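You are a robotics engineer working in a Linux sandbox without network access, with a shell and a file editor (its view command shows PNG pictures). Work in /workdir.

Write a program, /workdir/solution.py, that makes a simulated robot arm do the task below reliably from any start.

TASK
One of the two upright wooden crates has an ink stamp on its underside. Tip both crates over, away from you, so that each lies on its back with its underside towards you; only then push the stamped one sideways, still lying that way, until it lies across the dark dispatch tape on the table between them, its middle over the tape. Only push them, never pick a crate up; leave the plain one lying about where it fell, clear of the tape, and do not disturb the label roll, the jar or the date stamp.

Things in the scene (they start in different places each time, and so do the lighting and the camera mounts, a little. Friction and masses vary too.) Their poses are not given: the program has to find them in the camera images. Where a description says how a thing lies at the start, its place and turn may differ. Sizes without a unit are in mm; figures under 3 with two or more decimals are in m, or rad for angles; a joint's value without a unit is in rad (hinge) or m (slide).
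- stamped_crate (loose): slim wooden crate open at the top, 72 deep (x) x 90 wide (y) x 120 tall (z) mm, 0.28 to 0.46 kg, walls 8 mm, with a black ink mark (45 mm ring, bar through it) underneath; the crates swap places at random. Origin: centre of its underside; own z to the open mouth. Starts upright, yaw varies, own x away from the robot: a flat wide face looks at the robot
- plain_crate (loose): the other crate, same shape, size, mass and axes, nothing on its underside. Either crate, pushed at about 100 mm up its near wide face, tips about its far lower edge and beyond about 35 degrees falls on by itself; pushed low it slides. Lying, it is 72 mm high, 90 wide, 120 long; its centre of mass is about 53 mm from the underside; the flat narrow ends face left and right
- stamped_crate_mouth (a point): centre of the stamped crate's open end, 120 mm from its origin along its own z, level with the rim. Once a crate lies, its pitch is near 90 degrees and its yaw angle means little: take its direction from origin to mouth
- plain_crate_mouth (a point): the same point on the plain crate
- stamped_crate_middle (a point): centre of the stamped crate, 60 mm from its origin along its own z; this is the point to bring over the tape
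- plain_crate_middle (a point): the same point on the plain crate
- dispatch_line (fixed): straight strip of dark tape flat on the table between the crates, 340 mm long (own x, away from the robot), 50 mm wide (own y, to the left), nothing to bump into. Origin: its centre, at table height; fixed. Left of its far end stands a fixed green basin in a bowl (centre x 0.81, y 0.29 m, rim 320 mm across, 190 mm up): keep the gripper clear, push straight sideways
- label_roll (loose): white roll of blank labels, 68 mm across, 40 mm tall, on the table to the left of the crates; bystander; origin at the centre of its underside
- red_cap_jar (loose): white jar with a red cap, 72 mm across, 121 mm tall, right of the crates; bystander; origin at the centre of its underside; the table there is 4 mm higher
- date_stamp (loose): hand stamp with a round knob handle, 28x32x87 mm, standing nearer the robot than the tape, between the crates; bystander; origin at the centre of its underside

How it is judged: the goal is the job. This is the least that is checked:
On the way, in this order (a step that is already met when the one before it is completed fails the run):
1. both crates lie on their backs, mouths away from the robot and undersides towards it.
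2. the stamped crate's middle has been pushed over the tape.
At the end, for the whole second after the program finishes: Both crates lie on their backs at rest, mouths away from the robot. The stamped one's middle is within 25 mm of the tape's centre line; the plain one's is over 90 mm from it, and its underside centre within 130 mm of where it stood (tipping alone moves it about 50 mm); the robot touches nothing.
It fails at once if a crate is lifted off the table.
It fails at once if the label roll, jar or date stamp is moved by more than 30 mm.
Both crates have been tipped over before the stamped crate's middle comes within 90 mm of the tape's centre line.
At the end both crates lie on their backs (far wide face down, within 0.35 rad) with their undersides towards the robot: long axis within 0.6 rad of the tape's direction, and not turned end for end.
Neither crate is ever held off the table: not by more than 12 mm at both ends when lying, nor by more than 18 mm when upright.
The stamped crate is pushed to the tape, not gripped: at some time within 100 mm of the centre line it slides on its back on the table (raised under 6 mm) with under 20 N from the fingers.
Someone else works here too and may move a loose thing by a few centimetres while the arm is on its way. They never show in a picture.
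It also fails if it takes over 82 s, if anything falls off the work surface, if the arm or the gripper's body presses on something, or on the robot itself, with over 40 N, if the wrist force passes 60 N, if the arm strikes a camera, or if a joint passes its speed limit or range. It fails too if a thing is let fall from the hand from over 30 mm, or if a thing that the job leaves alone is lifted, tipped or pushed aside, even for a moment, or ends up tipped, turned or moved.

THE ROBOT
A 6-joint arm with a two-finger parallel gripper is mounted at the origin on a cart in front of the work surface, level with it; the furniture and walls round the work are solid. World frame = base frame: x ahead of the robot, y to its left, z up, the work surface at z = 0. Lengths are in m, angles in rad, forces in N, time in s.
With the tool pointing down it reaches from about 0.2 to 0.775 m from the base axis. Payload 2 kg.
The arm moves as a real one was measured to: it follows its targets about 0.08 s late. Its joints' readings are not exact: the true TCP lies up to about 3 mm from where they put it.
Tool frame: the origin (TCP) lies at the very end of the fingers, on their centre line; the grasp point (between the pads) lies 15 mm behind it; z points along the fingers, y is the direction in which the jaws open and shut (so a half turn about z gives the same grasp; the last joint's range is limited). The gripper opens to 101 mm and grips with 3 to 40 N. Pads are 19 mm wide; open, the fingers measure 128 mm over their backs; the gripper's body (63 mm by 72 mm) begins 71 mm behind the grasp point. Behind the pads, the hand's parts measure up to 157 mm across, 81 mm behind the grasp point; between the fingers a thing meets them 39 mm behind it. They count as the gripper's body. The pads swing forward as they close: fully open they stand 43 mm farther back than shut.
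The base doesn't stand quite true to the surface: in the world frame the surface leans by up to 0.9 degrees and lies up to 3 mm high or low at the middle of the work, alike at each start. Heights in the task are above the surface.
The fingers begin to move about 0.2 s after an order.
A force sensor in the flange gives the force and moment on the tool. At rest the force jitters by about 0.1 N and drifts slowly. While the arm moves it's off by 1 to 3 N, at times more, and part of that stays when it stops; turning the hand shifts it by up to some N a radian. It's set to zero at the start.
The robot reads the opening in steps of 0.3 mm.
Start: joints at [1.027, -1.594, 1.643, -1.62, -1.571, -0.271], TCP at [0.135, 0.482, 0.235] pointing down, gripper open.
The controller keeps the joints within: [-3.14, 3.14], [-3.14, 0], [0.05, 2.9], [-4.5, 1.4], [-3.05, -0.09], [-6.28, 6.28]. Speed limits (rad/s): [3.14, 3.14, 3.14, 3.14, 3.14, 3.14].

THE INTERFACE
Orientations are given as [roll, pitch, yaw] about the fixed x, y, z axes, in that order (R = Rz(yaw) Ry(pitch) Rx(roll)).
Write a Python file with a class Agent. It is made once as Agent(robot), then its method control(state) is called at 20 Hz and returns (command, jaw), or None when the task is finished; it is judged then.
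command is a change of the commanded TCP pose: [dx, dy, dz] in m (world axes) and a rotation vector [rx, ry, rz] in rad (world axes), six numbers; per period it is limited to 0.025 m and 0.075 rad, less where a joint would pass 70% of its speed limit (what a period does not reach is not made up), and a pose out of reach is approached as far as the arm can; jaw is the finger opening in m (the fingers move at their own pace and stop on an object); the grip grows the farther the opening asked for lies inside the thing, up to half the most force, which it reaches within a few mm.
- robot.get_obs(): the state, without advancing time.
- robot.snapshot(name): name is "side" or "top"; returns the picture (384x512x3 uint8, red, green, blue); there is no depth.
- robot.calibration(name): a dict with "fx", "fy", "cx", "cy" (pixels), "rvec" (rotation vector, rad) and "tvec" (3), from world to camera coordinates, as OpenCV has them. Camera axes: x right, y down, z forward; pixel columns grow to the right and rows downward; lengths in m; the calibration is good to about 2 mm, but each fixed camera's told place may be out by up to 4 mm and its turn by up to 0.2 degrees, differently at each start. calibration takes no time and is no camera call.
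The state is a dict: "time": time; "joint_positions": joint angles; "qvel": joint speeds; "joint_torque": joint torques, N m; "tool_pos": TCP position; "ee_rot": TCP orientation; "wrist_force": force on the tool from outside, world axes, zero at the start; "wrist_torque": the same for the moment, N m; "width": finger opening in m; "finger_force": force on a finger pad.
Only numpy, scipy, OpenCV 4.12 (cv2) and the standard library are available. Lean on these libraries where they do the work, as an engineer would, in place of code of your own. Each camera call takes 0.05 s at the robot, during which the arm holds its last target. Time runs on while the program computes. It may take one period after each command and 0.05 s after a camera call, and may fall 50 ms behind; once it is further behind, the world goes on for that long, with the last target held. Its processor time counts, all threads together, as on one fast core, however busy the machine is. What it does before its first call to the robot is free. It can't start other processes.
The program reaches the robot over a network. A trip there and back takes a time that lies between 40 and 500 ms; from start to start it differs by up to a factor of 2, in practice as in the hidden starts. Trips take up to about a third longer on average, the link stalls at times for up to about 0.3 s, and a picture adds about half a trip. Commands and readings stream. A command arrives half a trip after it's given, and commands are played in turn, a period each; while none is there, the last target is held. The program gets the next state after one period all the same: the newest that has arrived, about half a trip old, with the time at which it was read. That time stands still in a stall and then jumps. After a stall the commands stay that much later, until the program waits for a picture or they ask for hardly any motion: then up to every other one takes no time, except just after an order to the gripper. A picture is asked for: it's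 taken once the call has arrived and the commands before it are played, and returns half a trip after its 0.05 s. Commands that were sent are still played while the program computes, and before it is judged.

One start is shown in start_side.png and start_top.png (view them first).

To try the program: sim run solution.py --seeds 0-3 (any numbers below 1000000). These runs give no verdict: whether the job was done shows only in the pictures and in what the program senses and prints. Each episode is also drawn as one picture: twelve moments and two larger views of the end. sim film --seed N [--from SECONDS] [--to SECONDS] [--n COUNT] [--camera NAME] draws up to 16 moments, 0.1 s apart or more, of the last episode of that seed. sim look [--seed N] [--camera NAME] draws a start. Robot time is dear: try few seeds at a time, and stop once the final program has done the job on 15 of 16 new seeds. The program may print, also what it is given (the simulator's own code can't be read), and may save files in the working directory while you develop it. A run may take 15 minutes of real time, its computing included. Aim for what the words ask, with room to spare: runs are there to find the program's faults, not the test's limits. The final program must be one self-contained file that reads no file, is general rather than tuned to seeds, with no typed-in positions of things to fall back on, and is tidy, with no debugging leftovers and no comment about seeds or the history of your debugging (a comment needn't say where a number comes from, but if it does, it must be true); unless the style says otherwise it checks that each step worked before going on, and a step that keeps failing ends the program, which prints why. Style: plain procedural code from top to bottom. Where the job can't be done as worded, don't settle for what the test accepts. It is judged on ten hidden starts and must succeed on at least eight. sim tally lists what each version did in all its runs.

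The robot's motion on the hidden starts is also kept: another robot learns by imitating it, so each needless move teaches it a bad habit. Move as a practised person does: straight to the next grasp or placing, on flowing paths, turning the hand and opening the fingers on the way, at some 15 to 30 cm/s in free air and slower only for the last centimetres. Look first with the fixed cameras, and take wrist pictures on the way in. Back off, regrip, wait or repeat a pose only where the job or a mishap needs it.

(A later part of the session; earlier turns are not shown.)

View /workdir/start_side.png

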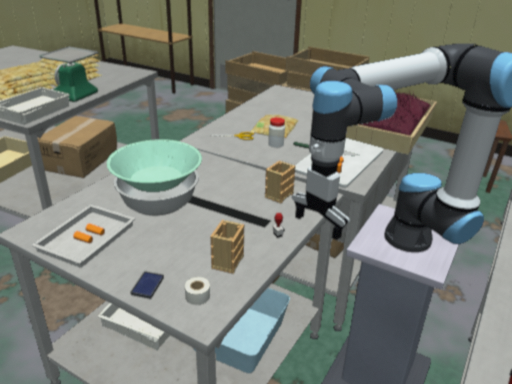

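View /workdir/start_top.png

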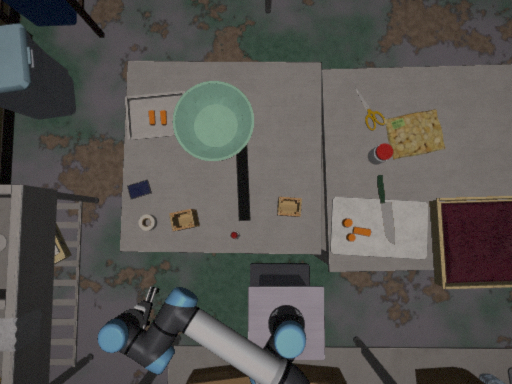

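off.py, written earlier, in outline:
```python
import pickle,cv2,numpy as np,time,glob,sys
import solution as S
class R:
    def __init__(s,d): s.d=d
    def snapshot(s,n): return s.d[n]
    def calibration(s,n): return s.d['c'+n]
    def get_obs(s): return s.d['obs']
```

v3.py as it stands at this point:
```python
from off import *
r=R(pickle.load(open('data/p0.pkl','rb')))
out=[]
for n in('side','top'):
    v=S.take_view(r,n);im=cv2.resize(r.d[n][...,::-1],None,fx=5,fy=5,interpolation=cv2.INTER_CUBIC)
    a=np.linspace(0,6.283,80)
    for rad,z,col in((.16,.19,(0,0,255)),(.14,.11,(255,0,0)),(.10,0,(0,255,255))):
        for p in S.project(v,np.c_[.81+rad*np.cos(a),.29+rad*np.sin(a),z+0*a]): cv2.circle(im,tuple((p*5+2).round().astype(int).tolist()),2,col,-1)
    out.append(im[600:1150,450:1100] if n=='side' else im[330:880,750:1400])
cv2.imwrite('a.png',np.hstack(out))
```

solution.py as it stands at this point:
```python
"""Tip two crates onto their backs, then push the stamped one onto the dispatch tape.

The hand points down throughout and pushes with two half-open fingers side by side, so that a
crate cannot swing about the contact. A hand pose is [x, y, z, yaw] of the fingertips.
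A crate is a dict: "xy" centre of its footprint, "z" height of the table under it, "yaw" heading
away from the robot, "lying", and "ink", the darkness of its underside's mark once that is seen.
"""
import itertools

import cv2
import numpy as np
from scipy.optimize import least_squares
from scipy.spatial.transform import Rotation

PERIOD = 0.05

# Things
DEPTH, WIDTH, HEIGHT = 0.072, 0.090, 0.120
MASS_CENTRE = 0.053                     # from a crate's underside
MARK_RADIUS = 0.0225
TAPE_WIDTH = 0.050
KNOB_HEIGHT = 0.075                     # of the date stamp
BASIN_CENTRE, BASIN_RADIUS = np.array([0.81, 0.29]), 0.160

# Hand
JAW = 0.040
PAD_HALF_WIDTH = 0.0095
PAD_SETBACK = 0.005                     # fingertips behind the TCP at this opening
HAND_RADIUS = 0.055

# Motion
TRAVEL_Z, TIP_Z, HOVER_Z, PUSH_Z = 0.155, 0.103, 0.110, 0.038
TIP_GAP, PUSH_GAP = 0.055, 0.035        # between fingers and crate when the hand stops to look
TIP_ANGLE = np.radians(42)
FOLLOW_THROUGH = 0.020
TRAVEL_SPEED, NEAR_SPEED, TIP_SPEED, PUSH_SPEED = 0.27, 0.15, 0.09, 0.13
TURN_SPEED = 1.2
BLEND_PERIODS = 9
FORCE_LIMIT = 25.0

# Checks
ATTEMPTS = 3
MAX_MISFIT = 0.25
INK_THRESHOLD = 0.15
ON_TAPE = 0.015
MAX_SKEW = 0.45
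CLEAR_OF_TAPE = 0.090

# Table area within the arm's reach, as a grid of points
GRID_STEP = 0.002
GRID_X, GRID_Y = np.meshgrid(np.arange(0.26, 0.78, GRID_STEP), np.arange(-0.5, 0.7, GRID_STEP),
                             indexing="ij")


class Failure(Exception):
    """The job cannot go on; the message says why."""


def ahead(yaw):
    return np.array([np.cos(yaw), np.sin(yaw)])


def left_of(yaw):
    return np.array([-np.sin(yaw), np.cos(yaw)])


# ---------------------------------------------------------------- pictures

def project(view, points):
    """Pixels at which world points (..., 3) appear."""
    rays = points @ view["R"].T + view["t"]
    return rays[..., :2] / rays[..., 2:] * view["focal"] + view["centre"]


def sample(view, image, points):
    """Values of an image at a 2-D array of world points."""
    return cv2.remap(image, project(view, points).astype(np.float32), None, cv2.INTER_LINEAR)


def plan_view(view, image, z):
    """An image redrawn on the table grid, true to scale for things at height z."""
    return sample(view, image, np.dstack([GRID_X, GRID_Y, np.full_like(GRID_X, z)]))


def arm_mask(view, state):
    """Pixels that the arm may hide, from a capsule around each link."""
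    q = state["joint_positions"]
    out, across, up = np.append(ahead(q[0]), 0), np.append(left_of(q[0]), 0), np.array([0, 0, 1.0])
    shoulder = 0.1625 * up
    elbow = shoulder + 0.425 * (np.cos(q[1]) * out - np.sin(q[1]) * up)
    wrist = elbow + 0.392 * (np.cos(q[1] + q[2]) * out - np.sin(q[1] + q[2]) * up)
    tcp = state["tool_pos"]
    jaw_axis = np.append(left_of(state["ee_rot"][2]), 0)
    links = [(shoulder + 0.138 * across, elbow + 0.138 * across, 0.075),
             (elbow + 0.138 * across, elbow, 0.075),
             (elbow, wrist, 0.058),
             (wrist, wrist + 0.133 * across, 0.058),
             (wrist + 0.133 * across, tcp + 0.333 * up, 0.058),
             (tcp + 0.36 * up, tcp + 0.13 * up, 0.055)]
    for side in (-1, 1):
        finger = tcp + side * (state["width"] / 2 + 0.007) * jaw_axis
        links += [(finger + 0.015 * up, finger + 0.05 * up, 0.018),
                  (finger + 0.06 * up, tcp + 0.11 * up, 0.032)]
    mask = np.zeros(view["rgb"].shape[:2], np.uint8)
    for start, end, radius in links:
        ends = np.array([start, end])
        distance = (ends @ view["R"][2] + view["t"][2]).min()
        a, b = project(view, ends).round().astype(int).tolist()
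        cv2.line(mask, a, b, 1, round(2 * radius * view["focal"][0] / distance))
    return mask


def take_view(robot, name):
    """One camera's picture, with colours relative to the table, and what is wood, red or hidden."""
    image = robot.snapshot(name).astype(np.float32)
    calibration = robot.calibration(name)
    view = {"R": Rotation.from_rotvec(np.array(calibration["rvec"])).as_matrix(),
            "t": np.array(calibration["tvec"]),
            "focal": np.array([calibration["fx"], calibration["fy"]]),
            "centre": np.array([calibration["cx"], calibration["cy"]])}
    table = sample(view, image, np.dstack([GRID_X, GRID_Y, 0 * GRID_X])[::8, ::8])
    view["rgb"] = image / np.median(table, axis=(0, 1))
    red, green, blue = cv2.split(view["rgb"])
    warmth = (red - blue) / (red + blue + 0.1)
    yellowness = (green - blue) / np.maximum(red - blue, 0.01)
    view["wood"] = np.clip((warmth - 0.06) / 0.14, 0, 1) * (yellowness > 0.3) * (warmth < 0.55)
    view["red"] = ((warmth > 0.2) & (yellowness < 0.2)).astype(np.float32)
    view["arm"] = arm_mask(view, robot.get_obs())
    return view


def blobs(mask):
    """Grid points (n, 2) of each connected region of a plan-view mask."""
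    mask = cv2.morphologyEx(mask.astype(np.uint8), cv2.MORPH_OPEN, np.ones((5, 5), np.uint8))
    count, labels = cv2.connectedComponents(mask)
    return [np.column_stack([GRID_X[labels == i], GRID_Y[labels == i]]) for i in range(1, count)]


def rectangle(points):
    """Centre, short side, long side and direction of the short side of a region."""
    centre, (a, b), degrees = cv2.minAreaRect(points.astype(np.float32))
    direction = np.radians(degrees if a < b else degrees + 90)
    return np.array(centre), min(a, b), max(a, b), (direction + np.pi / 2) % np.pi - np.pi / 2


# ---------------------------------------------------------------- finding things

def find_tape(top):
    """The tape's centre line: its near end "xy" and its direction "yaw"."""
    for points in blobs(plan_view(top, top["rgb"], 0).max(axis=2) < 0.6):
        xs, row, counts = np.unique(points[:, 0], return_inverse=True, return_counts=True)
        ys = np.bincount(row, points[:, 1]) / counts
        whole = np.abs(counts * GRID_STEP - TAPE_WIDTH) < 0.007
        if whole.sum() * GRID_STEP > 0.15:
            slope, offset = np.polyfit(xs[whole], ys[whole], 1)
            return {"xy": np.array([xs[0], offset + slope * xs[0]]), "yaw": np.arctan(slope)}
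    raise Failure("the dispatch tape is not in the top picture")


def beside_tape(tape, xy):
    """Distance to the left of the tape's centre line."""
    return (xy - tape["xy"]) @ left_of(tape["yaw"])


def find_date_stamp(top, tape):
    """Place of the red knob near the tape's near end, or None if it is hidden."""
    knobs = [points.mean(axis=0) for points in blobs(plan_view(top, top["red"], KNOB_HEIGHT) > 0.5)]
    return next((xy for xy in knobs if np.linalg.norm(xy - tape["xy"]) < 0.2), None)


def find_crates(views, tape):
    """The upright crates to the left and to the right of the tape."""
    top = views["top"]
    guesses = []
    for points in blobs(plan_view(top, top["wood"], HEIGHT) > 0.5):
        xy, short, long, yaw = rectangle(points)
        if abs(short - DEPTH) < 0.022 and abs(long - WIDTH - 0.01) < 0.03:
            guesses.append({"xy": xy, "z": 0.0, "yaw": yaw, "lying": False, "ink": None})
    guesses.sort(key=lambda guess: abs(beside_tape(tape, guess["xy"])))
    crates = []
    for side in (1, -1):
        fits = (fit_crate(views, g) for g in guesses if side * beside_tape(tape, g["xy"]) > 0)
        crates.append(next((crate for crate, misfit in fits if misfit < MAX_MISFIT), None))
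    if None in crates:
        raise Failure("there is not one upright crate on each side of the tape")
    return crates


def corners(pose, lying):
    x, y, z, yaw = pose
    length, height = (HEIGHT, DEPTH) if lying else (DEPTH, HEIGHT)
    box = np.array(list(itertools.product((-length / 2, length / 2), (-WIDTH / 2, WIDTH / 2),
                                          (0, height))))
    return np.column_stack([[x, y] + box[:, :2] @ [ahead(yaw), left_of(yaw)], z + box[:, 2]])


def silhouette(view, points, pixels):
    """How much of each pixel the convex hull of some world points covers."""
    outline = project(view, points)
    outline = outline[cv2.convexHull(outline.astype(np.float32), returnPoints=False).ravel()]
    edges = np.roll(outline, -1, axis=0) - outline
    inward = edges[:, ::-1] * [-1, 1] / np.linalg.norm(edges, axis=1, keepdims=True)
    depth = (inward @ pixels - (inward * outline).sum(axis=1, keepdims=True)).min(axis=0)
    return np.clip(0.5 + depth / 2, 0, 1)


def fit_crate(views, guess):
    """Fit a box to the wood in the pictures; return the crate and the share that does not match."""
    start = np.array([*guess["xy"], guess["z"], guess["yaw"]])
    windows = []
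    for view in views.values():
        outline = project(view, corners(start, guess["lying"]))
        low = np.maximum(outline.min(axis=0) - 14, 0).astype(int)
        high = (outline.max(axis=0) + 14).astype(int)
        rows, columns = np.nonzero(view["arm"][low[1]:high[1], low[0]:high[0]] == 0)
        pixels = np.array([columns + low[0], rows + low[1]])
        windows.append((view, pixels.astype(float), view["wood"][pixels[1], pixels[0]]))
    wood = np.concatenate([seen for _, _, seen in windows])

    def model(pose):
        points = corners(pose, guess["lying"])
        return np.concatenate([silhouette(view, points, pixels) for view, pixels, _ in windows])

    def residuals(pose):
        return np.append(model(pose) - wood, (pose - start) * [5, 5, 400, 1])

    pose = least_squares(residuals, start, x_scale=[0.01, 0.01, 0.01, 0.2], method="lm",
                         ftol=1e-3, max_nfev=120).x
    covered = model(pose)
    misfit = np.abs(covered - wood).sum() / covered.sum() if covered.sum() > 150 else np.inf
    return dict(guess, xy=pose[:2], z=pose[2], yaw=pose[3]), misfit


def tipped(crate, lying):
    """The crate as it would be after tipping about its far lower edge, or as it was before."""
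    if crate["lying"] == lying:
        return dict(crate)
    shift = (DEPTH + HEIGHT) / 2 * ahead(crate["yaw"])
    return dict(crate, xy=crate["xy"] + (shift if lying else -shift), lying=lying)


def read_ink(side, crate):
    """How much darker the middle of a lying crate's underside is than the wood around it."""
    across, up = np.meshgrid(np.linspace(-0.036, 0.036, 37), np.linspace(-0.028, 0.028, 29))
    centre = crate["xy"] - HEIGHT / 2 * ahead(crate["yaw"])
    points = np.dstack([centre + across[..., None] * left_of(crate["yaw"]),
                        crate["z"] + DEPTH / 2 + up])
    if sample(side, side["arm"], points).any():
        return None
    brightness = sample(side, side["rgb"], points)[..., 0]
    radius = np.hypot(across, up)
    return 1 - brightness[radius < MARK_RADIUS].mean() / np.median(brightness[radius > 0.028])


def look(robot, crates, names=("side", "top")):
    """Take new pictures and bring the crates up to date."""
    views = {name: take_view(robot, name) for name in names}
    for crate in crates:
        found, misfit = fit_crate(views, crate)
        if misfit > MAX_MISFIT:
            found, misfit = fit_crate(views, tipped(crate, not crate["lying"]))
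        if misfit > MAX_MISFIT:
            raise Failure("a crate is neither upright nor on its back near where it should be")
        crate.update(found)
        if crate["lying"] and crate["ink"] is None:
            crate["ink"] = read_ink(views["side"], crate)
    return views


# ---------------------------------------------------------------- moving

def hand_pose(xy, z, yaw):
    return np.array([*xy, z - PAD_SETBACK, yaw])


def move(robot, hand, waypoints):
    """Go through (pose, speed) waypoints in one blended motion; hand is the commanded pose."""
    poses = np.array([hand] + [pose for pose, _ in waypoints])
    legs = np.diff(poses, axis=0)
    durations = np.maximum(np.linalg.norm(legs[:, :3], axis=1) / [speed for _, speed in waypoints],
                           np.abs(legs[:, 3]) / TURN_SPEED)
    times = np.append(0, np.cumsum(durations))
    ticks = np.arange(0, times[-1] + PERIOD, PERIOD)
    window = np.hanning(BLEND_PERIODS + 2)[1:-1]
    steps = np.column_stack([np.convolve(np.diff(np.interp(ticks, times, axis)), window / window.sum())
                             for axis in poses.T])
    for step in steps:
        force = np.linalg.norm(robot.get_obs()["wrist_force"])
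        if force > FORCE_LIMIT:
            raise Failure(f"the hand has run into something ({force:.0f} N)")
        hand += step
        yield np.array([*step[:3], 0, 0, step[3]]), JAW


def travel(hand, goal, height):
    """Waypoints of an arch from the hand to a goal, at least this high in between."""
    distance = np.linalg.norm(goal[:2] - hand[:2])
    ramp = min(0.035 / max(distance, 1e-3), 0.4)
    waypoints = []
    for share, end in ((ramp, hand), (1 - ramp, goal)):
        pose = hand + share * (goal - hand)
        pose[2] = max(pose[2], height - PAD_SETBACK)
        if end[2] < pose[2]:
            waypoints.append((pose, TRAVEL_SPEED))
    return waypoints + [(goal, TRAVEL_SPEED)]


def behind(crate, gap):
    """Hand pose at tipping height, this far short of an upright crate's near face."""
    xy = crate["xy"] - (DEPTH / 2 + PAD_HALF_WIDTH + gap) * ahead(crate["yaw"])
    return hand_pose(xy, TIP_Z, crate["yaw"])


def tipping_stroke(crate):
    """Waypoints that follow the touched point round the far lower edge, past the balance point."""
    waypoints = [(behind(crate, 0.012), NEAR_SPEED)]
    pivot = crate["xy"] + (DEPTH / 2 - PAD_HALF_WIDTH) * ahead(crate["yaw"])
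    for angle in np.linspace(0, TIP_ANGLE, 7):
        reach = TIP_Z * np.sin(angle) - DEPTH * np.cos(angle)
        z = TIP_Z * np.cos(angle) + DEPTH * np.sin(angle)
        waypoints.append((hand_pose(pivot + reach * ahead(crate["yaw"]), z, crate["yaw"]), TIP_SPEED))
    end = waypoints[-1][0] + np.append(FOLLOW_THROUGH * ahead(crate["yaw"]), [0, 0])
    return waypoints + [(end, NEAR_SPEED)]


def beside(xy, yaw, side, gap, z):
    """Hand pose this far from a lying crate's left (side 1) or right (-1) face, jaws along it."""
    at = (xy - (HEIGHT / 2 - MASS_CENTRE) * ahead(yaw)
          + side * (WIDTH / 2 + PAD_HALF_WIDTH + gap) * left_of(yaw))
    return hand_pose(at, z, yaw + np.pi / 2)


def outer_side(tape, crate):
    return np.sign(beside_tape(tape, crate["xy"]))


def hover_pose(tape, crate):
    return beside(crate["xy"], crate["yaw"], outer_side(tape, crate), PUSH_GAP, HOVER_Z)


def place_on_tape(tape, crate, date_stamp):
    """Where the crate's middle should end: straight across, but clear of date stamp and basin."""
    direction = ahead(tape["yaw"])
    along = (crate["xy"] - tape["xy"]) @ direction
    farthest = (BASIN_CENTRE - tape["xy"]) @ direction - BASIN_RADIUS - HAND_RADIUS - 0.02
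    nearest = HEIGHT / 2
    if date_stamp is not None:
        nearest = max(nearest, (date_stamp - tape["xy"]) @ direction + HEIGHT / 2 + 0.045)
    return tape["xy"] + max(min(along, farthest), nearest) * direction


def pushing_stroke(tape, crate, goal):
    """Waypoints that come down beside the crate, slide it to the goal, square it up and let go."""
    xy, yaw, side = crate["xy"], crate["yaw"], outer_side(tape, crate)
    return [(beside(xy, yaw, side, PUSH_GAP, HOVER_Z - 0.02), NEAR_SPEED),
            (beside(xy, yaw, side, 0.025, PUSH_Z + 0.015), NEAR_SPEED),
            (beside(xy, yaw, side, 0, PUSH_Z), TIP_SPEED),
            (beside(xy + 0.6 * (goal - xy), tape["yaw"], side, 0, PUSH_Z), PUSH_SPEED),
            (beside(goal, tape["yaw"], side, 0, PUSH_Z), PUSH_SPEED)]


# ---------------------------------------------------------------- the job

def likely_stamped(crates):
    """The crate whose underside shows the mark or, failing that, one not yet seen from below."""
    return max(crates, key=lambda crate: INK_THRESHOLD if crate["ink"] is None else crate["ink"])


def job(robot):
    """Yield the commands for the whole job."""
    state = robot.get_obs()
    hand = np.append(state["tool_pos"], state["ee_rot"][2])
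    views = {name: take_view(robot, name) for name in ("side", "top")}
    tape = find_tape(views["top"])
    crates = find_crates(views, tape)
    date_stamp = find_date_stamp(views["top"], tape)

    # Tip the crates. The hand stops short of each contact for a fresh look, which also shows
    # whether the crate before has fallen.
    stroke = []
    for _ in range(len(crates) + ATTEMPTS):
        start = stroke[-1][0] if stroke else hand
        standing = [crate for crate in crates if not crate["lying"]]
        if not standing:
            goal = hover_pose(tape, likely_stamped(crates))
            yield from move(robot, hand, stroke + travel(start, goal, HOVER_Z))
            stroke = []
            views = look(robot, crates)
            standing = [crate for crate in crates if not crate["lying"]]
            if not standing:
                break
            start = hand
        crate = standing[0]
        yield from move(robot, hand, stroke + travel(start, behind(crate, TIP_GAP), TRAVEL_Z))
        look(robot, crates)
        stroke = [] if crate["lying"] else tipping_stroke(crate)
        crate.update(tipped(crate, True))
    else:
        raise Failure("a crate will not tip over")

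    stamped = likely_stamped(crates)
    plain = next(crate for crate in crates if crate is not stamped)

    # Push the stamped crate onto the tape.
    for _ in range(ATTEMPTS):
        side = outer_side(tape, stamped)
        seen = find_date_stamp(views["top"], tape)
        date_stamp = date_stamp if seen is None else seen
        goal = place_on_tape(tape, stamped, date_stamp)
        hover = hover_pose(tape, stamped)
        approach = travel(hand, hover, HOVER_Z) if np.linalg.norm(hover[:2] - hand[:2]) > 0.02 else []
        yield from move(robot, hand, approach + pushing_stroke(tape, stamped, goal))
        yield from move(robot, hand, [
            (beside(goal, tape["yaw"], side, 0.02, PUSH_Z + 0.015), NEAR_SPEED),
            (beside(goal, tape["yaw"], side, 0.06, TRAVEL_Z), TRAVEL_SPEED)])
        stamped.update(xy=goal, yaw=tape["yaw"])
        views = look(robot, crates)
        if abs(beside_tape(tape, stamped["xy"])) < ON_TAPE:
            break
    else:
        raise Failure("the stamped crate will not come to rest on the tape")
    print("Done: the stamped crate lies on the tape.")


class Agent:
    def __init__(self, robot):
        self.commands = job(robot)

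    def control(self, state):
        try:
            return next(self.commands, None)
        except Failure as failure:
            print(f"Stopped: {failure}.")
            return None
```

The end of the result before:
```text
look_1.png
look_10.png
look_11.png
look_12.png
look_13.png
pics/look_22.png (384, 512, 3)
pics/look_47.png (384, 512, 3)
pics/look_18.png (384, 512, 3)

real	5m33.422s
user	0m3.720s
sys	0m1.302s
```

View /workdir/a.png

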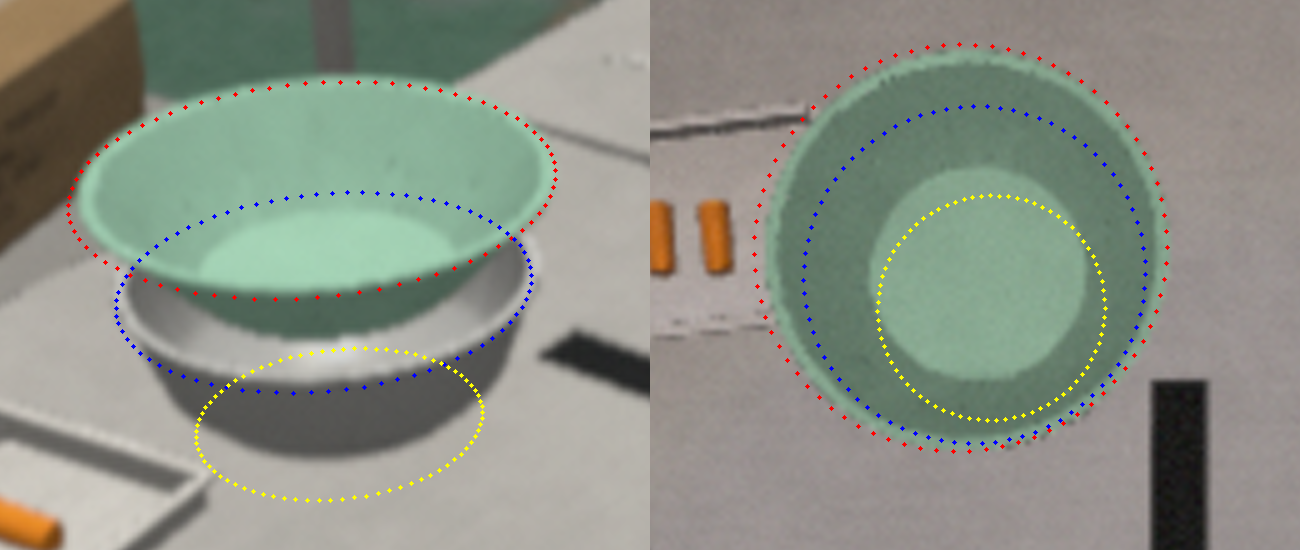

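```bash
cd /workdir; ls pics | tr '\n' ' '; cat > st.py <<'E'
from off import *
from scipy.spatial.transform import Rotation as Ro
d0=pickle.load(open('data/p0.pkl','rb'))
def basin(v):
    g=S.project(v,np.array([.81,.29,.19]))
    rgb=v['rgb'];m=((rgb[...,1]>rgb[...,0]*1.12)&(rgb[...,1]>.7)).astype(np.uint8)
    n,l,st,c=cv2.connectedComponentsWithStats(m);i=1+st[1:,4].argmax();return c[i]-g
b0=basin(S.take_view(R(d0),'top'));rows=[]
for f in sorted(glob.glob('pics/look_*.png')):
    d=dict(d0);d['top']=cv2.imread(f)[...,::-1];d['ctop']=dict(d0['ctop'])
    try:
        b=basin(S.take_view(R(d),'top'))-b0;d['ctop']['cx']+=b[0];d['ctop']['cy']+=b[1]
        v={'top':S.take_view(R(d),'top')}
        tape=S.find_tape(v['top']);cr=S.find_crates(v,tape);ds=S.find_date_stamp(v['top'],tape)
    except Exception as e: print(f,e);continue
    row=[*tape['xy'],tape['yaw'],*(ds if ds is not None else [np.nan]*2)]
    for c in cr: row+=[*c['xy'],c['yaw']-tape['yaw'],S.beside_tape(tape,c['xy']),S.beside_tape(tape,S.tipped(c,True)['xy'])]
    rows.append(row);print(f[10:-4],np.array(row))
rows=np.array(rows);print(np.nanmin(rows,0),np.nanmax(rows,0),sep='\n')
E
python3 -c "
import numpy as np;np.set_printoptions(linewidth=200);exec(open('st.py').read())"
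```

```text
look_1.png look_10.png look_11.png look_12.png look_13.png look_14.png look_15.png look_16.png look_17.png look_18.png look_19.png look_2.png look_20.png look_21.png look_22.png look_23.png look_24.png look_25.png look_26.png look_27.png look_28.png look_29.png look_3.png look_30.png look_31.png look_32.png look_33.png look_34.png look_35.png look_36.png look_37.png look_38.png look_39.png look_4.png look_40.png look_41.png look_42.png look_43.png look_44.png look_45.png look_46.png look_47.png look_48.png look_49.png look_5.png look_50.png look_51.png look_52.png look_53.png look_54.png look_55.png look_56.png look_57.png look_58.png look_59.png look_6.png look_60.png look_61.png look_7.png look_8.png look_9.png pics/look_1.png the dispatch tape is not in the top picture
10 [ 0.41   0.164 -0.058  0.411  0.154  0.414  0.305  0.066  0.141  0.147  0.506 -0.062 -0.075 -0.22  -0.227]
11 [ 0.42   0.206  0.01   0.382  0.139  0.432  0.343 -0.079  0.137  0.129  0.428 -0.034 -0.203 -0.24  -0.259]
12 [ 0.412  0.194 -0.143  0.395  0.195  0.431  0.343  0.136  0.15   0.163  0.456 -0.04   0.084 -0.226 -0.217]
13 [ 0.402  0.132 -0.091  0.381  0.165  0.511  0.281  0.276  0.159  0.185  0.409 -0.102  0.095 -0.232 -0.223]
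14 [ 0.422  0.069  0.114  0.343  0.136  0.397  0.371 -0.185  0.303  0.286  0.478 -0.035 -0.258 -0.109 -0.133]
15 [ 0.418  0.168 -0.089  0.357  0.165  0.516  0.444  0.148  0.283  0.297  0.456 -0.074  0.156 -0.238 -0.223]
16 [ 0.398  0.108 -0.011  0.355  0.141  0.534  0.313 -0.034  0.206  0.203  0.412 -0.036  0.239 -0.144 -0.121]
pics/look_17.png there is not one upright crate on each side of the tape
18 [ 0.404  0.116  0.067  0.388  0.122  0.472  0.417  0.056  0.296  0.302  0.502 -0.009  0.132 -0.131 -0.118]
19 [ 0.414  0.218 -0.158  0.364  0.183  0.458  0.398  0.042  0.185  0.189  0.479 -0.083  0.132 -0.287 -0.274]
2 [ 0.402  0.205  0.01   0.363  0.145  0.457  0.416  0.122  0.211  0.223  0.424 -0.043 -0.162 -0.248 -0.264]
20 [ 0.424  0.097  0.015  0.365  0.147  0.415  0.303 -0.082  0.207  0.199  0.535 -0.049 -0.091 -0.148 -0.156]
21 [ 0.43   0.135  0.035  0.353  0.125  0.463  0.329 -0.025  0.192  0.19   0.5   -0.074  0.034 -0.212 -0.209]
22 [ 0.41   0.124 -0.066  0.425  0.127  0.425  0.382  0.335  0.258  0.29   0.5   -0.04  -0.113 -0.158 -0.168]
23 [ 0.404  0.164  0.099  0.414  0.155  0.422  0.402 -0.149  0.235  0.221  0.491 -0.082 -0.105 -0.254 -0.264]
24 [ 0.424  0.073  0.043  0.365  0.125  0.461  0.329 -0.228  0.254  0.232  0.525 -0.081 -0.117 -0.158 -0.169]
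25 [ 0.426  0.161  0.046  0.351  0.188  0.516  0.434 -0.22   0.268  0.247  0.515 -0.028 -0.166 -0.193 -0.208]
26 [ 0.412  0.102  0.115  0.352  0.102  0.44   0.429  0.124  0.322  0.334  0.475 -0.003  0.139 -0.111 -0.098]
27 [ 0.4    0.178 -0.098  0.356  0.096  0.494  0.369  0.223  0.199  0.221  0.51  -0.028  0.05  -0.194 -0.189]
28 [ 0.398  0.188 -0.091  0.401  0.145  0.472  0.382  0.402  0.2    0.238  0.483 -0.059  0.114 -0.238 -0.227]
29 [ 0.4    0.177  0.096  0.385  0.142  0.486  0.349  0.139  0.164  0.177  0.481 -0.034  0.051 -0.217 -0.212]
3 [ 0.408  0.197 -0.04   0.367  0.117  0.438  0.391  0.161  0.195  0.21   0.513 -0.067 -0.071 -0.259 -0.266]
30 [ 0.41   0.157 -0.081  0.33   0.18   0.49   0.386  0.207  0.235  0.255  0.486 -0.068  0.068 -0.218 -0.212]
31 [ 0.396  0.14  -0.146  0.41   0.153  0.438  0.366  0.219  0.23   0.251  0.493 -0.024  0.345 -0.149 -0.116]
32 [ 0.402  0.119  0.058  0.409  0.143  0.439  0.39  -0.026  0.269  0.266  0.441 -0.089  0.006 -0.21  -0.209]
33 [ 0.424  0.184  0.019  0.395  0.164  0.504  0.339 -0.102  0.154  0.144  0.486 -0.015 -0.202 -0.199 -0.219]
34 [ 0.404  0.232 -0.111  0.377  0.149  0.477  0.355  0.165  0.131  0.147  0.449  0.002  0.262 -0.223 -0.199]
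35 [ 0.41   0.176 -0.023  0.35   0.139  0.487  0.297 -0.016  0.123  0.121  0.533 -0.037  0.135 -0.21  -0.197]
36 [ 0.412  0.173 -0.117  0.405  0.171  0.499  0.317  0.009  0.154  0.154  0.464 -0.026  0.107 -0.192 -0.181]
37 [ 0.416  0.188 -0.123  0.385  0.136  0.439  0.355 -0.046  0.168  0.164  0.502 -0.035  0.339 -0.212 -0.18 ]
38 [ 0.422  0.177 -0.129  0.368  0.106  0.472  0.369  0.146  0.197  0.211  0.449 -0.046  0.103 -0.217 -0.207]
39 [ 0.41   0.167  0.073  0.349  0.16   0.523  0.372 -0.309  0.197  0.168  0.439 -0.077 -0.058 -0.245 -0.251]
4 [ 0.414  0.076  0.085  0.383  0.153  0.453  0.285 -0.173  0.205  0.189  0.467 -0.004  0.088 -0.084 -0.076]
40 [ 0.416  0.146 -0.092  0.381  0.097  0.527  0.32  -0.223  0.183  0.162  0.442 -0.073  0.127 -0.216 -0.204]
41 [ 0.418  0.123 -0.128  0.357  0.119  0.537  0.278  0.056  0.169  0.174  0.435 -0.019 -0.101 -0.139 -0.149]
42 [ 0.408  0.08   0.081  0.343  0.169  0.461  0.433  0.146  0.347  0.361  0.514 -0.041 -0.204 -0.13  -0.149]
43 [ 0.42   0.196 -0.12   0.397  0.162  0.413  0.384  0.187  0.186  0.204  0.476  0.007 -0.029 -0.18  -0.183]
44 [ 0.42   0.102  0.009  0.407  0.111  0.534  0.365 -0.189  0.261  0.243  0.507 -0.042 -0.13  -0.145 -0.157]
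45 [ 0.41   0.133 -0.046  0.403  0.181  0.47   0.404 -0.099  0.274  0.264  0.446 -0.011  0.104 -0.142 -0.132]
46 [ 0.406  0.116 -0.079  0.357  0.087  0.502  0.374 -0.083  0.264  0.256  0.504 -0.075  0.034 -0.183 -0.18 ]
47 [ 0.424  0.141 -0.091  0.419  0.135  0.526  0.41   0.322  0.277  0.307  0.403 -0.052 -0.06  -0.195 -0.2  ]
48 [ 0.426  0.195 -0.082  0.381  0.07   0.499  0.34   0.093  0.15   0.159  0.49  -0.046  0.103 -0.235 -0.225]
49 [ 0.402  0.168 -0.11   0.396  0.073  0.437  0.303  0.04   0.138  0.142  0.533 -0.077 -0.045 -0.229 -0.234]
5 [ 0.412  0.148 -0.029  0.395  0.17   0.5    0.307  0.023  0.162  0.164  0.455 -0.052 -0.001 -0.198 -0.198]
50 [ 0.418  0.143  0.1    0.395  0.155  0.463  0.418  0.06   0.269  0.275  0.417 -0.073 -0.095 -0.214 -0.223]
51 [ 0.41   0.182  0.066  0.335  0.127  0.44   0.326  0.16   0.142  0.157  0.42  -0.023 -0.059 -0.206 -0.211]
52 [ 0.408  0.14   0.089  0.345  0.183  0.536  0.411 -0.25   0.259  0.235  0.456  0.01  -0.151 -0.134 -0.149]
53 [ 0.41   0.086  0.009  0.369  0.076  0.512  0.305 -0.007  0.218  0.217  0.504 -0.089  0.236 -0.176 -0.153]
54 [ 0.412  0.193  0.034  0.343  0.127  0.415  0.383  0.077  0.191  0.198  0.401 -0.035 -0.008 -0.227 -0.228]
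55 [ 0.396  0.226 -0.126  0.333  0.141  0.412  0.424  0.145  0.198  0.212  0.431 -0.009  0.248 -0.228 -0.205]
56 [ 0.4    0.131  0.055  0.389  0.166  0.471  0.329  0.035  0.194  0.198  0.502 -0.087 -0.197 -0.223 -0.242]
57 [ 0.398  0.163 -0.143  0.361  0.173  0.423  0.421  0.24   0.259  0.282  0.42  -0.064  0.025 -0.221 -0.219]
58 [ 0.402  0.22  -0.105  0.411  0.154  0.404  0.356 -0.042  0.135  0.131  0.511 -0.077  0.093 -0.284 -0.275]
59 [ 0.416  0.118 -0.038  0.391  0.151  0.499  0.396  0.004  0.281  0.281  0.466 -0.021  0.075 -0.138 -0.131]
6 [ 0.416  0.076  0.057  0.37   0.183  0.436  0.384 -0.052  0.306  0.301  0.522 -0.023 -0.133 -0.105 -0.117]
60 [ 0.422  0.159 -0.035  0.344  0.116  0.532  0.413  0.086  0.257  0.266  0.533 -0.016  0.278 -0.171 -0.145]
61 [ 0.416  0.104 -0.072  0.359  0.079  0.439  0.313  0.055  0.211  0.216  0.513 -0.042  0.247 -0.138 -0.115]
7 [ 0.41   0.155 -0.054  0.373  0.165  0.466  0.341  0.155  0.188  0.203  0.462 -0.018  0.137 -0.171 -0.157]
8 [ 0.392  0.152  0.078  0.393  0.12   0.474  0.396 -0.086  0.238  0.229  0.454 -0.014  0.074 -0.17  -0.163]
9 [ 0.432  0.145 -0.082  0.355  0.087  0.421  0.306  0.101  0.159  0.169  0.524 -0.013  0.195 -0.15  -0.132]
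[ 0.392  0.069 -0.158  0.33   0.07   0.397  0.278 -0.309  0.123  0.121  0.401 -0.102 -0.258 -0.287 -0.275]
[ 0.432  0.232  0.115  0.425  0.195  0.537  0.444  0.402  0.347  0.361  0.535  0.01   0.345 -0.084 -0.076]
```

```bash
cd /workdir; python3 -c "
import cv2,numpy as np
cv2.imwrite('a.png',cv2.resize(np.hstack([cv2.imread(f'pics/look_{i}.png')[100:280,110:400] for i in (17,4)]),None,fx=3,fy=3,interpolation=cv2.INTER_CUBIC))
from off import *
d=pickle.load(open('data/p0.pkl','rb'));d['top']=cv2.imread('pics/look_17.png')[...,::-1]
v={'top':S.take_view(R(d),'top')};t=v['top']
for p in S.blobs(S.plan_view(t,t['wood'],.12)>.5):
    r=S.rectangle(p);print(r,S.fit_crate(v,dict(xy=r[0],z=0,yaw=r[3],lying=False))[1], np.median(S.sample(t,t['wood'],np.c_[p,0*p[:,0]+.12][None])))
"
```

View /workdir/a.png

```text
(array([0.409, 0.313]), 0.06599998474121094, 0.06999999284744263, np.float64(-1.5707963267948966)) 0.4238209278068737 0.827446
(array([0.38 , 0.355]), 0.01600000262260437, 0.025999993085861206, np.float64(0.0)) 0.3322543843494489 0.73968303
(array([0.431, 0.361]), 0.013999998569488525, 0.018000006675720215, np.float64(-1.5707963267948966)) 0.4228304155606313 0.80181444
(array([ 0.482, -0.07 ]), 0.07622495293617249, 0.09656590223312378, np.float64(-0.27094654719524414)) 0.08227126590580772 1.0
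(array([ 0.714, -0.452]), 0.09599997103214264, 0.12799999117851257, np.float64(-1.5707963267948966)) 0.90764057607195 1.0
(array([0.71, 0.67]), 0.008000016212463379, 0.012000024318695068, np.float64(0.0)) 0.8663422767379338 0.5918848
(array([ 0.776, -0.334]), 0.0040000081062316895, 0.007999986410140991, np.float64(0.0)) 1.3499842895533398 1.0
```

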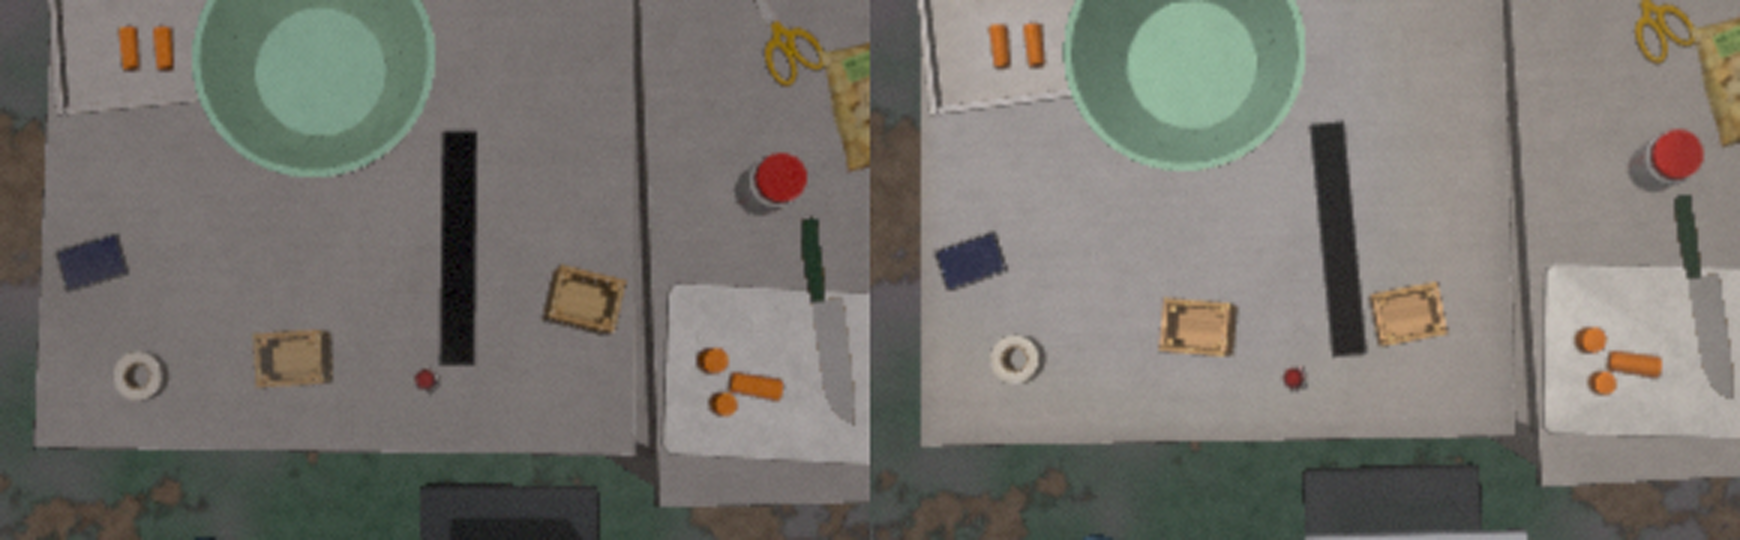

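```bash
cd /workdir; cat > ed.py <<'E'
s=open('solution.py').read()
def rep(a,b):
    global s
    assert s.count(a)==1,a
    s=s.replace(a,b)
rep('(warmth - 0.06) / 0.14','(warmth - 0.04) / 0.09')
rep('(warmth > 0.2) & (yellowness < 0.2)','(warmth > 0.12) & (yellowness < 0.25)')
rep('''    tcp = state["tool_pos"]
    jaw_axis = np.append(left_of(state["ee_rot"][2]), 0)
''','''    tcp = state["tool_pos"]
    _, jaw_axis, back = -Rotation.from_euler("xyz", state["ee_rot"]).as_matrix().T
''')
rep('''tcp + 0.333 * up, 0.058),
             (tcp + 0.36 * up, tcp + 0.13 * up, 0.055)]''','''tcp + 0.333 * back, 0.058),
             (tcp + 0.36 * back, tcp + 0.13 * back, 0.055)]''')
rep('''(finger + 0.015 * up, finger + 0.05 * up, 0.018),
                  (finger + 0.06 * up, tcp + 0.11 * up, 0.032)]''','''(finger + 0.015 * back, finger + 0.05 * back, 0.018),
                  (finger + 0.06 * back, tcp + 0.11 * back, 0.036)]''')
rep('[5, 5, 400, 1]','[5, 5, 800, 1]')
rep('''        found, misfit = fit_crate(views, crate)
        if misfit > MAX_MISFIT:
            found, misfit = fit_crate(views, tipped(crate, not crate["lying"]))
''','''        found, misfit = fit_crate(views, crate)
        if misfit > GOOD_FIT:
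            other = fit_crate(views, tipped(crate, not crate["lying"]))
            found, misfit = min((found, misfit), other, key=lambda fit: fit[1])
''')
rep('MAX_MISFIT = 0.25','GOOD_FIT, MAX_MISFIT = 0.15, 0.30')
rep('''BASIN_CENTRE, BASIN_RADIUS = np.array([0.81, 0.29]), 0.160
''','''BASIN_CENTRE = np.array([0.81, 0.29])
BOWL_ROOM, DATE_STAMP_ROOM = 0.145, 0.050   # a sliding crate keeps this far from their centres
''')
rep('HAND_RADIUS = 0.055\n','MAX_LEAN = 0.3\n')
rep('''BLEND_PERIODS = 9''','''PUSH_STEP, MAX_TURN_PER_STEP, MAX_SLANT = 0.01, 0.05, 0.35
BLEND_PERIODS = 9''')
a=s.index('# ---------------------------------------------------------------- moving')
b=s.index('# ---------------------------------------------------------------- the job')
s=s[:a]+'''# ---------------------------------------------------------------- moving

def hand_pose(crate, xy, z, yaw):
    """A pose for work on a crate; the wrist leans back if that crate lies out by the basin."""
    x, y = tipped(crate, True)["xy"]
    by_basin = abs(y - BASIN_CENTRE[1]) < 0.22
    lean = np.clip(4 * (x - BASIN_CENTRE[0] + 0.27), 0, MAX_LEAN) if by_basin else 0
    return np.array([*xy, z - PAD_SETBACK, yaw, lean])


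def orientation(pose):
    return Rotation.from_euler("xzy", [np.pi, pose[3], -pose[4]])


def move(robot, hand, waypoints):
    """Go through (pose, speed) waypoints in one blended motion; hand is the commanded pose."""
    poses = np.array([hand] + [pose for pose, _ in waypoints])
    legs = np.diff(poses, axis=0)
    durations = np.maximum(np.linalg.norm(legs[:, :3], axis=1) / [speed for _, speed in waypoints],
                           np.linalg.norm(legs[:, 3:], axis=1) / TURN_SPEED)
    times = np.append(0, np.cumsum(durations))
    ticks = np.arange(0, times[-1] + PERIOD, PERIOD)
    window = np.hanning(BLEND_PERIODS + 2)[1:-1]
    steps = [np.convolve(np.diff(np.interp(ticks, times, axis)), window / window.sum())
             for axis in poses.T]
    for step in np.transpose(steps):
        force = np.linalg.norm(robot.get_obs()["wrist_force"])
        if force > FORCE_LIMIT:
            raise Failure(f"the hand has run into something ({force:.0f} N)")
        turn = orientation(hand + step) * orientation(hand).inv()
        hand += step
        yield np.append(step[:3], turn.as_rotvec()), JAW


def travel(start, goal, height):
    """Waypoints of an arch from one pose to another, at least this high in between."""
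    ramp = 0.035 / max(np.linalg.norm(goal[:2] - start[:2]), 0.09)
    waypoints = []
    for share in (ramp, 1 - ramp):
        pose = start + share * (goal - start)
        pose[2] = max(pose[2], height - PAD_SETBACK)
        waypoints.append((pose, TRAVEL_SPEED))
    return waypoints + [(goal, TRAVEL_SPEED)]


def behind(crate, gap, z=TIP_Z):
    """Hand pose this far short of an upright crate's near face, jaws along it."""
    xy = crate["xy"] - (DEPTH / 2 + PAD_HALF_WIDTH + gap) * ahead(crate["yaw"])
    return hand_pose(crate, xy, z, crate["yaw"])


def beside(crate, side, gap, z):
    """Hand pose this far from a lying crate's left (side 1) or right (-1) face, jaws along it."""
    xy = (crate["xy"] - (HEIGHT / 2 - MASS_CENTRE) * ahead(crate["yaw"])
          + side * (WIDTH / 2 + PAD_HALF_WIDTH + gap) * left_of(crate["yaw"]))
    return hand_pose(crate, xy, z, crate["yaw"] + np.pi / 2)


def tipping_stroke(crate):
    """Waypoints that follow the touched point round the far lower edge, past the balance point."""
    waypoints = [(behind(crate, 0.012), NEAR_SPEED)]
    for angle in np.linspace(0, TIP_ANGLE, 7):
        advance = TIP_Z * np.sin(angle) + DEPTH * (1 - np.cos(angle))
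        z = TIP_Z * np.cos(angle) + DEPTH * np.sin(angle)
        waypoints.append((behind(crate, -advance, z), TIP_SPEED))
    return waypoints + [(behind(crate, -advance - FOLLOW_THROUGH, z), NEAR_SPEED)]


def outer_side(tape, crate):
    return np.sign(beside_tape(tape, crate["xy"]))


def free_lane(tape, crate, date_stamp):
    """How far along the tape the crate should slide in: straight across, if nothing is in the way."""
    offset = beside_tape(tape, crate["xy"])

    def limit(xy, room, sign):
        aside = max(abs(beside_tape(tape, xy) - offset / 2) - (abs(offset) + WIDTH) / 2, 0)
        if aside >= room:
            return -sign * np.inf
        return along_tape(tape, xy) + sign * (HEIGHT / 2 + np.sqrt(room ** 2 - aside ** 2))

    lane = min(along_tape(tape, crate["xy"]), limit(BASIN_CENTRE, BOWL_ROOM, -1))
    return max(lane, limit(date_stamp, DATE_STAMP_ROOM, 1), HEIGHT / 2)


def sliding_path(tape, crate, lane):
    """The crate's places on its way to the tape as it is squared up and steered into the lane."""
    side = outer_side(tape, crate)
    offset, along = abs(beside_tape(tape, crate["xy"])), along_tape(tape, crate["xy"])
    skew = crate["yaw"] - tape["yaw"]
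    path = []
    for remaining in np.linspace(offset, 0, int(offset / PUSH_STEP) + 2)[1:]:
        skew -= np.clip(skew, -MAX_TURN_PER_STEP, MAX_TURN_PER_STEP)
        slant = np.clip((lane - along) / 0.03, side * skew - MAX_SLANT, side * skew + MAX_SLANT)
        along += np.tan(slant) * (offset - remaining)
        offset = remaining
        xy = tape["xy"] + along * ahead(tape["yaw"]) + side * offset * left_of(tape["yaw"])
        path.append(dict(crate, xy=xy, yaw=tape["yaw"] + skew))
    return path


def pushing_stroke(crate, path, side):
    """Waypoints that come down beside the crate and slide it along the path, at a steady lean."""
    waypoints = [(beside(crate, side, PUSH_GAP, HOVER_Z - 0.02), NEAR_SPEED),
                 (beside(crate, side, 0.025, PUSH_Z + 0.015), NEAR_SPEED),
                 (beside(crate, side, 0, PUSH_Z), TIP_SPEED)]
    waypoints += [(beside(place, side, 0, PUSH_Z), PUSH_SPEED) for place in path]
    for pose, _ in waypoints:
        pose[4] = waypoints[0][0][4]
    return waypoints


'''+s[b:]
rep('''def find_date_stamp(''','''def along_tape(tape, xy):
    """Distance along the tape from its near end."""
    return (xy - tape["xy"]) @ ahead(tape["yaw"])


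def find_date_stamp(''')
rep('''            goal = hover_pose(tape, likely_stamped(crates))
''','''            crate = likely_stamped(crates)
            goal = beside(crate, outer_side(tape, crate), PUSH_GAP, HOVER_Z)
''')
a=s.index('        goal = place_on_tape(');b=s.index('        views = look(robot, crates)\n        if abs')
s=s[:a]+'''        path = sliding_path(tape, stamped, free_lane(tape, stamped, date_stamp))
        hover = beside(stamped, side, PUSH_GAP, HOVER_Z)
        approach = travel(hand, hover, HOVER_Z) if np.linalg.norm(hover[:2] - hand[:2]) > 0.02 else []
        yield from move(robot, hand, approach + pushing_stroke(stamped, path, side))
        stamped.update(path[-1])
        away = np.append(side * left_of(stamped["yaw"]), [0, 0, 0])
        up = np.array([0, 0, 1, 0, 0])
        yield from move(robot, hand, [(hand + 0.02 * away + 0.015 * up, NEAR_SPEED),
                                      (hand + 0.06 * away + 0.11 * up, TRAVEL_SPEED)])
'''+s[b:]
open('solution.py','w').write(s)
E
python3 ed.py
cat > hooks.py <<'E'

# ---- development logging
import pickle,os,time as _t
np.set_printoptions(precision=3,suppress=True,linewidth=200)
_LOG={'looks':[],'st':[]}
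_tv=take_view
def take_view(robot,name):
    v=_tv(robot,name);_LOG['v_'+name]=v;return v
def _c(c): return '%s %s z%.3f yaw%.2f ink %s'%('L' if c['lying'] else 'U',c['xy'],c['z'],c['yaw'],None if c['ink'] is None else round(float(c['ink']),2))
_fc=find_crates
def find_crates(views,tape):
    cr=_fc(views,tape);_LOG['tape']=tape
    print('tape',tape['xy'],round(tape['yaw'],2),'ds',find_date_stamp(views['top'],tape),'|',_c(cr[0]),'|',_c(cr[1]))
    _LOG['looks'].append((views,[dict(c) for c in cr],[dict(c) for c in cr],0));return cr
_fit=fit_crate;_mis=[]
def fit_crate(*a):
    r=_fit(*a);_mis.append(round(float(r[1]),2));return r
_look=look
def look(robot,crates,*a,**k):
    old=[dict(c) for c in crates];t0=robot.get_obs()['time'];_mis.clear();c0=_t.process_time()
    try: return _look(robot,crates,*a,**k)
    finally:
        _LOG['looks'].append(({n:_LOG['v_'+n] for n in('side','top')},old,[dict(c) for c in crates],t0))
        print('t%.1f cpu%.2f'%(t0,_t.process_time()-c0),' | '.join('%s d%s off%.3f'%(_c(c),((c['xy']-o['xy'])*1e3).round(),beside_tape(_LOG['tape'],c['xy'])) for c,o in zip(crates,old)),_mis)
_A=Agent
class Agent(_A):
    def control(s,st):
        r=_A.control(s,st);_LOG['st'].append((st,r))
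        if r is None:
            for L in _LOG['looks']:
                for v in L[0].values():
                    for k in('rgb','wood','red'): v[k]=v[k].astype(np.float16)
            n='data/r_%03d_%03d.pkl'%tuple((_LOG['tape']['xy']*1000).round());print(n)
            pickle.dump(_LOG,open(n,'wb'))
        return r
E
cat solution.py hooks.py > dbg.py; python3 off.py | head -9; sim run dbg.py --seeds 0-2
```

```text
0 t 0.031 0.114 [0.404 0.13 ] -0.014 [0.409 0.147]
     [0.441 0.29 ] z 0.0022 yaw 0.015 off 0.161 mis 0.063 [array([ 0.002, -0.001,  0.004]), array([-0.002, -0.   , -0.011])] 0.29
     [ 0.43  -0.044] z 0.0002 yaw 0.048 off -0.174 mis 0.077 [array([ 0.001, -0.002,  0.009]), array([ 0.   ,  0.   , -0.004])] 0.78
1 t 0.016 0.102 [0.432 0.169] 0.082 [0.379 0.141]
     [0.531 0.423] z -0.0052 yaw 0.034 off 0.245 mis 0.068 [array([-0.001, -0.   ,  0.021]), array([ 0.003,  0.002, -0.02 ])] 0.27
     [ 0.48 -0.09] z -0.0044 yaw -0.171 off -0.262 mis 0.131 [array([-0.01 ,  0.015, -0.044]), array([ 0.002, -0.   , -0.026])] 0.35
2 t 0.012 0.102 [0.424 0.156] -0.016 [0.387 0.179]
     [0.522 0.382] z -0.0019 yaw -0.187 off 0.227 mis 0.059 [array([ 0.001, -0.   , -0.016]), array([-0.002, -0.002,  0.004])] 0.29
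     [ 0.429 -0.016] z -0.0027 yaw -0.021 off -0.173 mis 0.109 [array([-0.003,  0.014,  0.018]), array([-0.001, -0.002,  0.043])] 0.29
seed 0: stopped at 0.32 s: the program stopped with an error, or used up its computing time (0.32 s)
  peaks (forces smoothed over 0.04 s; joint_speed as a share of its limit): {'wrist_N': 0.02, 'joint_speed': 0.0}
  printed:
    Traceback (most recent call last):
      File "/workdir/dbg.py", line 493, in control
        r=_A.control(s,st);_LOG['st'].append((st,r))
      File "/workdir/dbg.py", line 462, in control
        return next(self.commands, None)
      File "/workdir/dbg.py", line 424, in job
        yield from move(robot, hand, stroke + travel(start, behind(crate, TIP_GAP), TRAVEL_Z))
                                              ~~~~~~^^^^^^^^^^^^^^^^^^^^^^^^^^^^^^^^^^^^^^^^^
      File "/workdir/dbg.py", line 317, in travel
        pose = start + share * (goal - start)
                                ~~~~~^~~~~~~
    ValueError: operands could not be broadcast together with shapes (5,) (4,) 
    tape [0.432 0.169] 0.08 ds [0.379 0.141] | U [0.531 0.423] z-0.005 yaw0.03 ink None | U [ 0.48 -0.09] z-0.004 yaw-0.17 ink None
seed 1: stopped at 0.26 s: the program stopped with an error, or used up its computing time (0.26 s)
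  peaks (forces smoothed over 0.04 s; joint_speed as a share of its limit): {'wrist_N': 0.02, 'joint_speed': 0.0}
  printed:
    Traceback (most recent call last):
      File "/workdir/dbg.py", line 493, in control
        r=_A.control(s,st);_LOG['st'].append((st,r))
      File "/workdir/dbg.py", line 462, in control
        return next(self.commands, None)
      File "/workdir/dbg.py", line 424, in job
        yield from move(robot, hand, stroke + travel(start, behind(crate, TIP_GAP), TRAVEL_Z))
                                              ~~~~~~^^^^^^^^^^^^^^^^^^^^^^^^^^^^^^^^^^^^^^^^^
      File "/workdir/dbg.py", line 317, in travel
        pose = start + share * (goal - start)
                                ~~~~~^~~~~~~
    ValueError: operands could not be broadcast together with shapes (5,) (4,) 
    tape [0.4   0.187] -0.04 ds [0.344 0.17 ] | U [0.462 0.299] z0.003 yaw0.09 ink None | U [ 0.501 -0.015] z0.001 yaw0.19 ink None
seed 2: stopped at 0.24 s: the program stopped with an error, or used up its computing time (0.24 s)
  peaks (forces smoothed over 0.04 s; joint_speed as a share of its limit): {'wrist_N': 0.02, 'joint_speed': 0.0}
  printed:
    Traceback (most recent call last):
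      File "/workdir/dbg.py", line 493, in control
        r=_A.control(s,st);_LOG['st'].append((st,r))
      File "/workdir/dbg.py", line 462, in control
        return next(self.commands, None)
      File "/workdir/dbg.py", line 424, in job
        yield from move(robot, hand, stroke + travel(start, behind(crate, TIP_GAP), TRAVEL_Z))
                                              ~~~~~~^^^^^^^^^^^^^^^^^^^^^^^^^^^^^^^^^^^^^^^^^
      File "/workdir/dbg.py", line 317, in travel
        pose = start + share * (goal - start)
                                ~~~~~^~~~~~~
    ValueError: operands could not be broadcast together with shapes (5,) (4,) 
    tape [0.424 0.156] -0.02 ds [0.387 0.179] | U [0.522 0.382] z-0.002 yaw-0.19 ink None | U [ 0.429 -0.016] z-0.003 yaw-0.02 ink None
3 run
```

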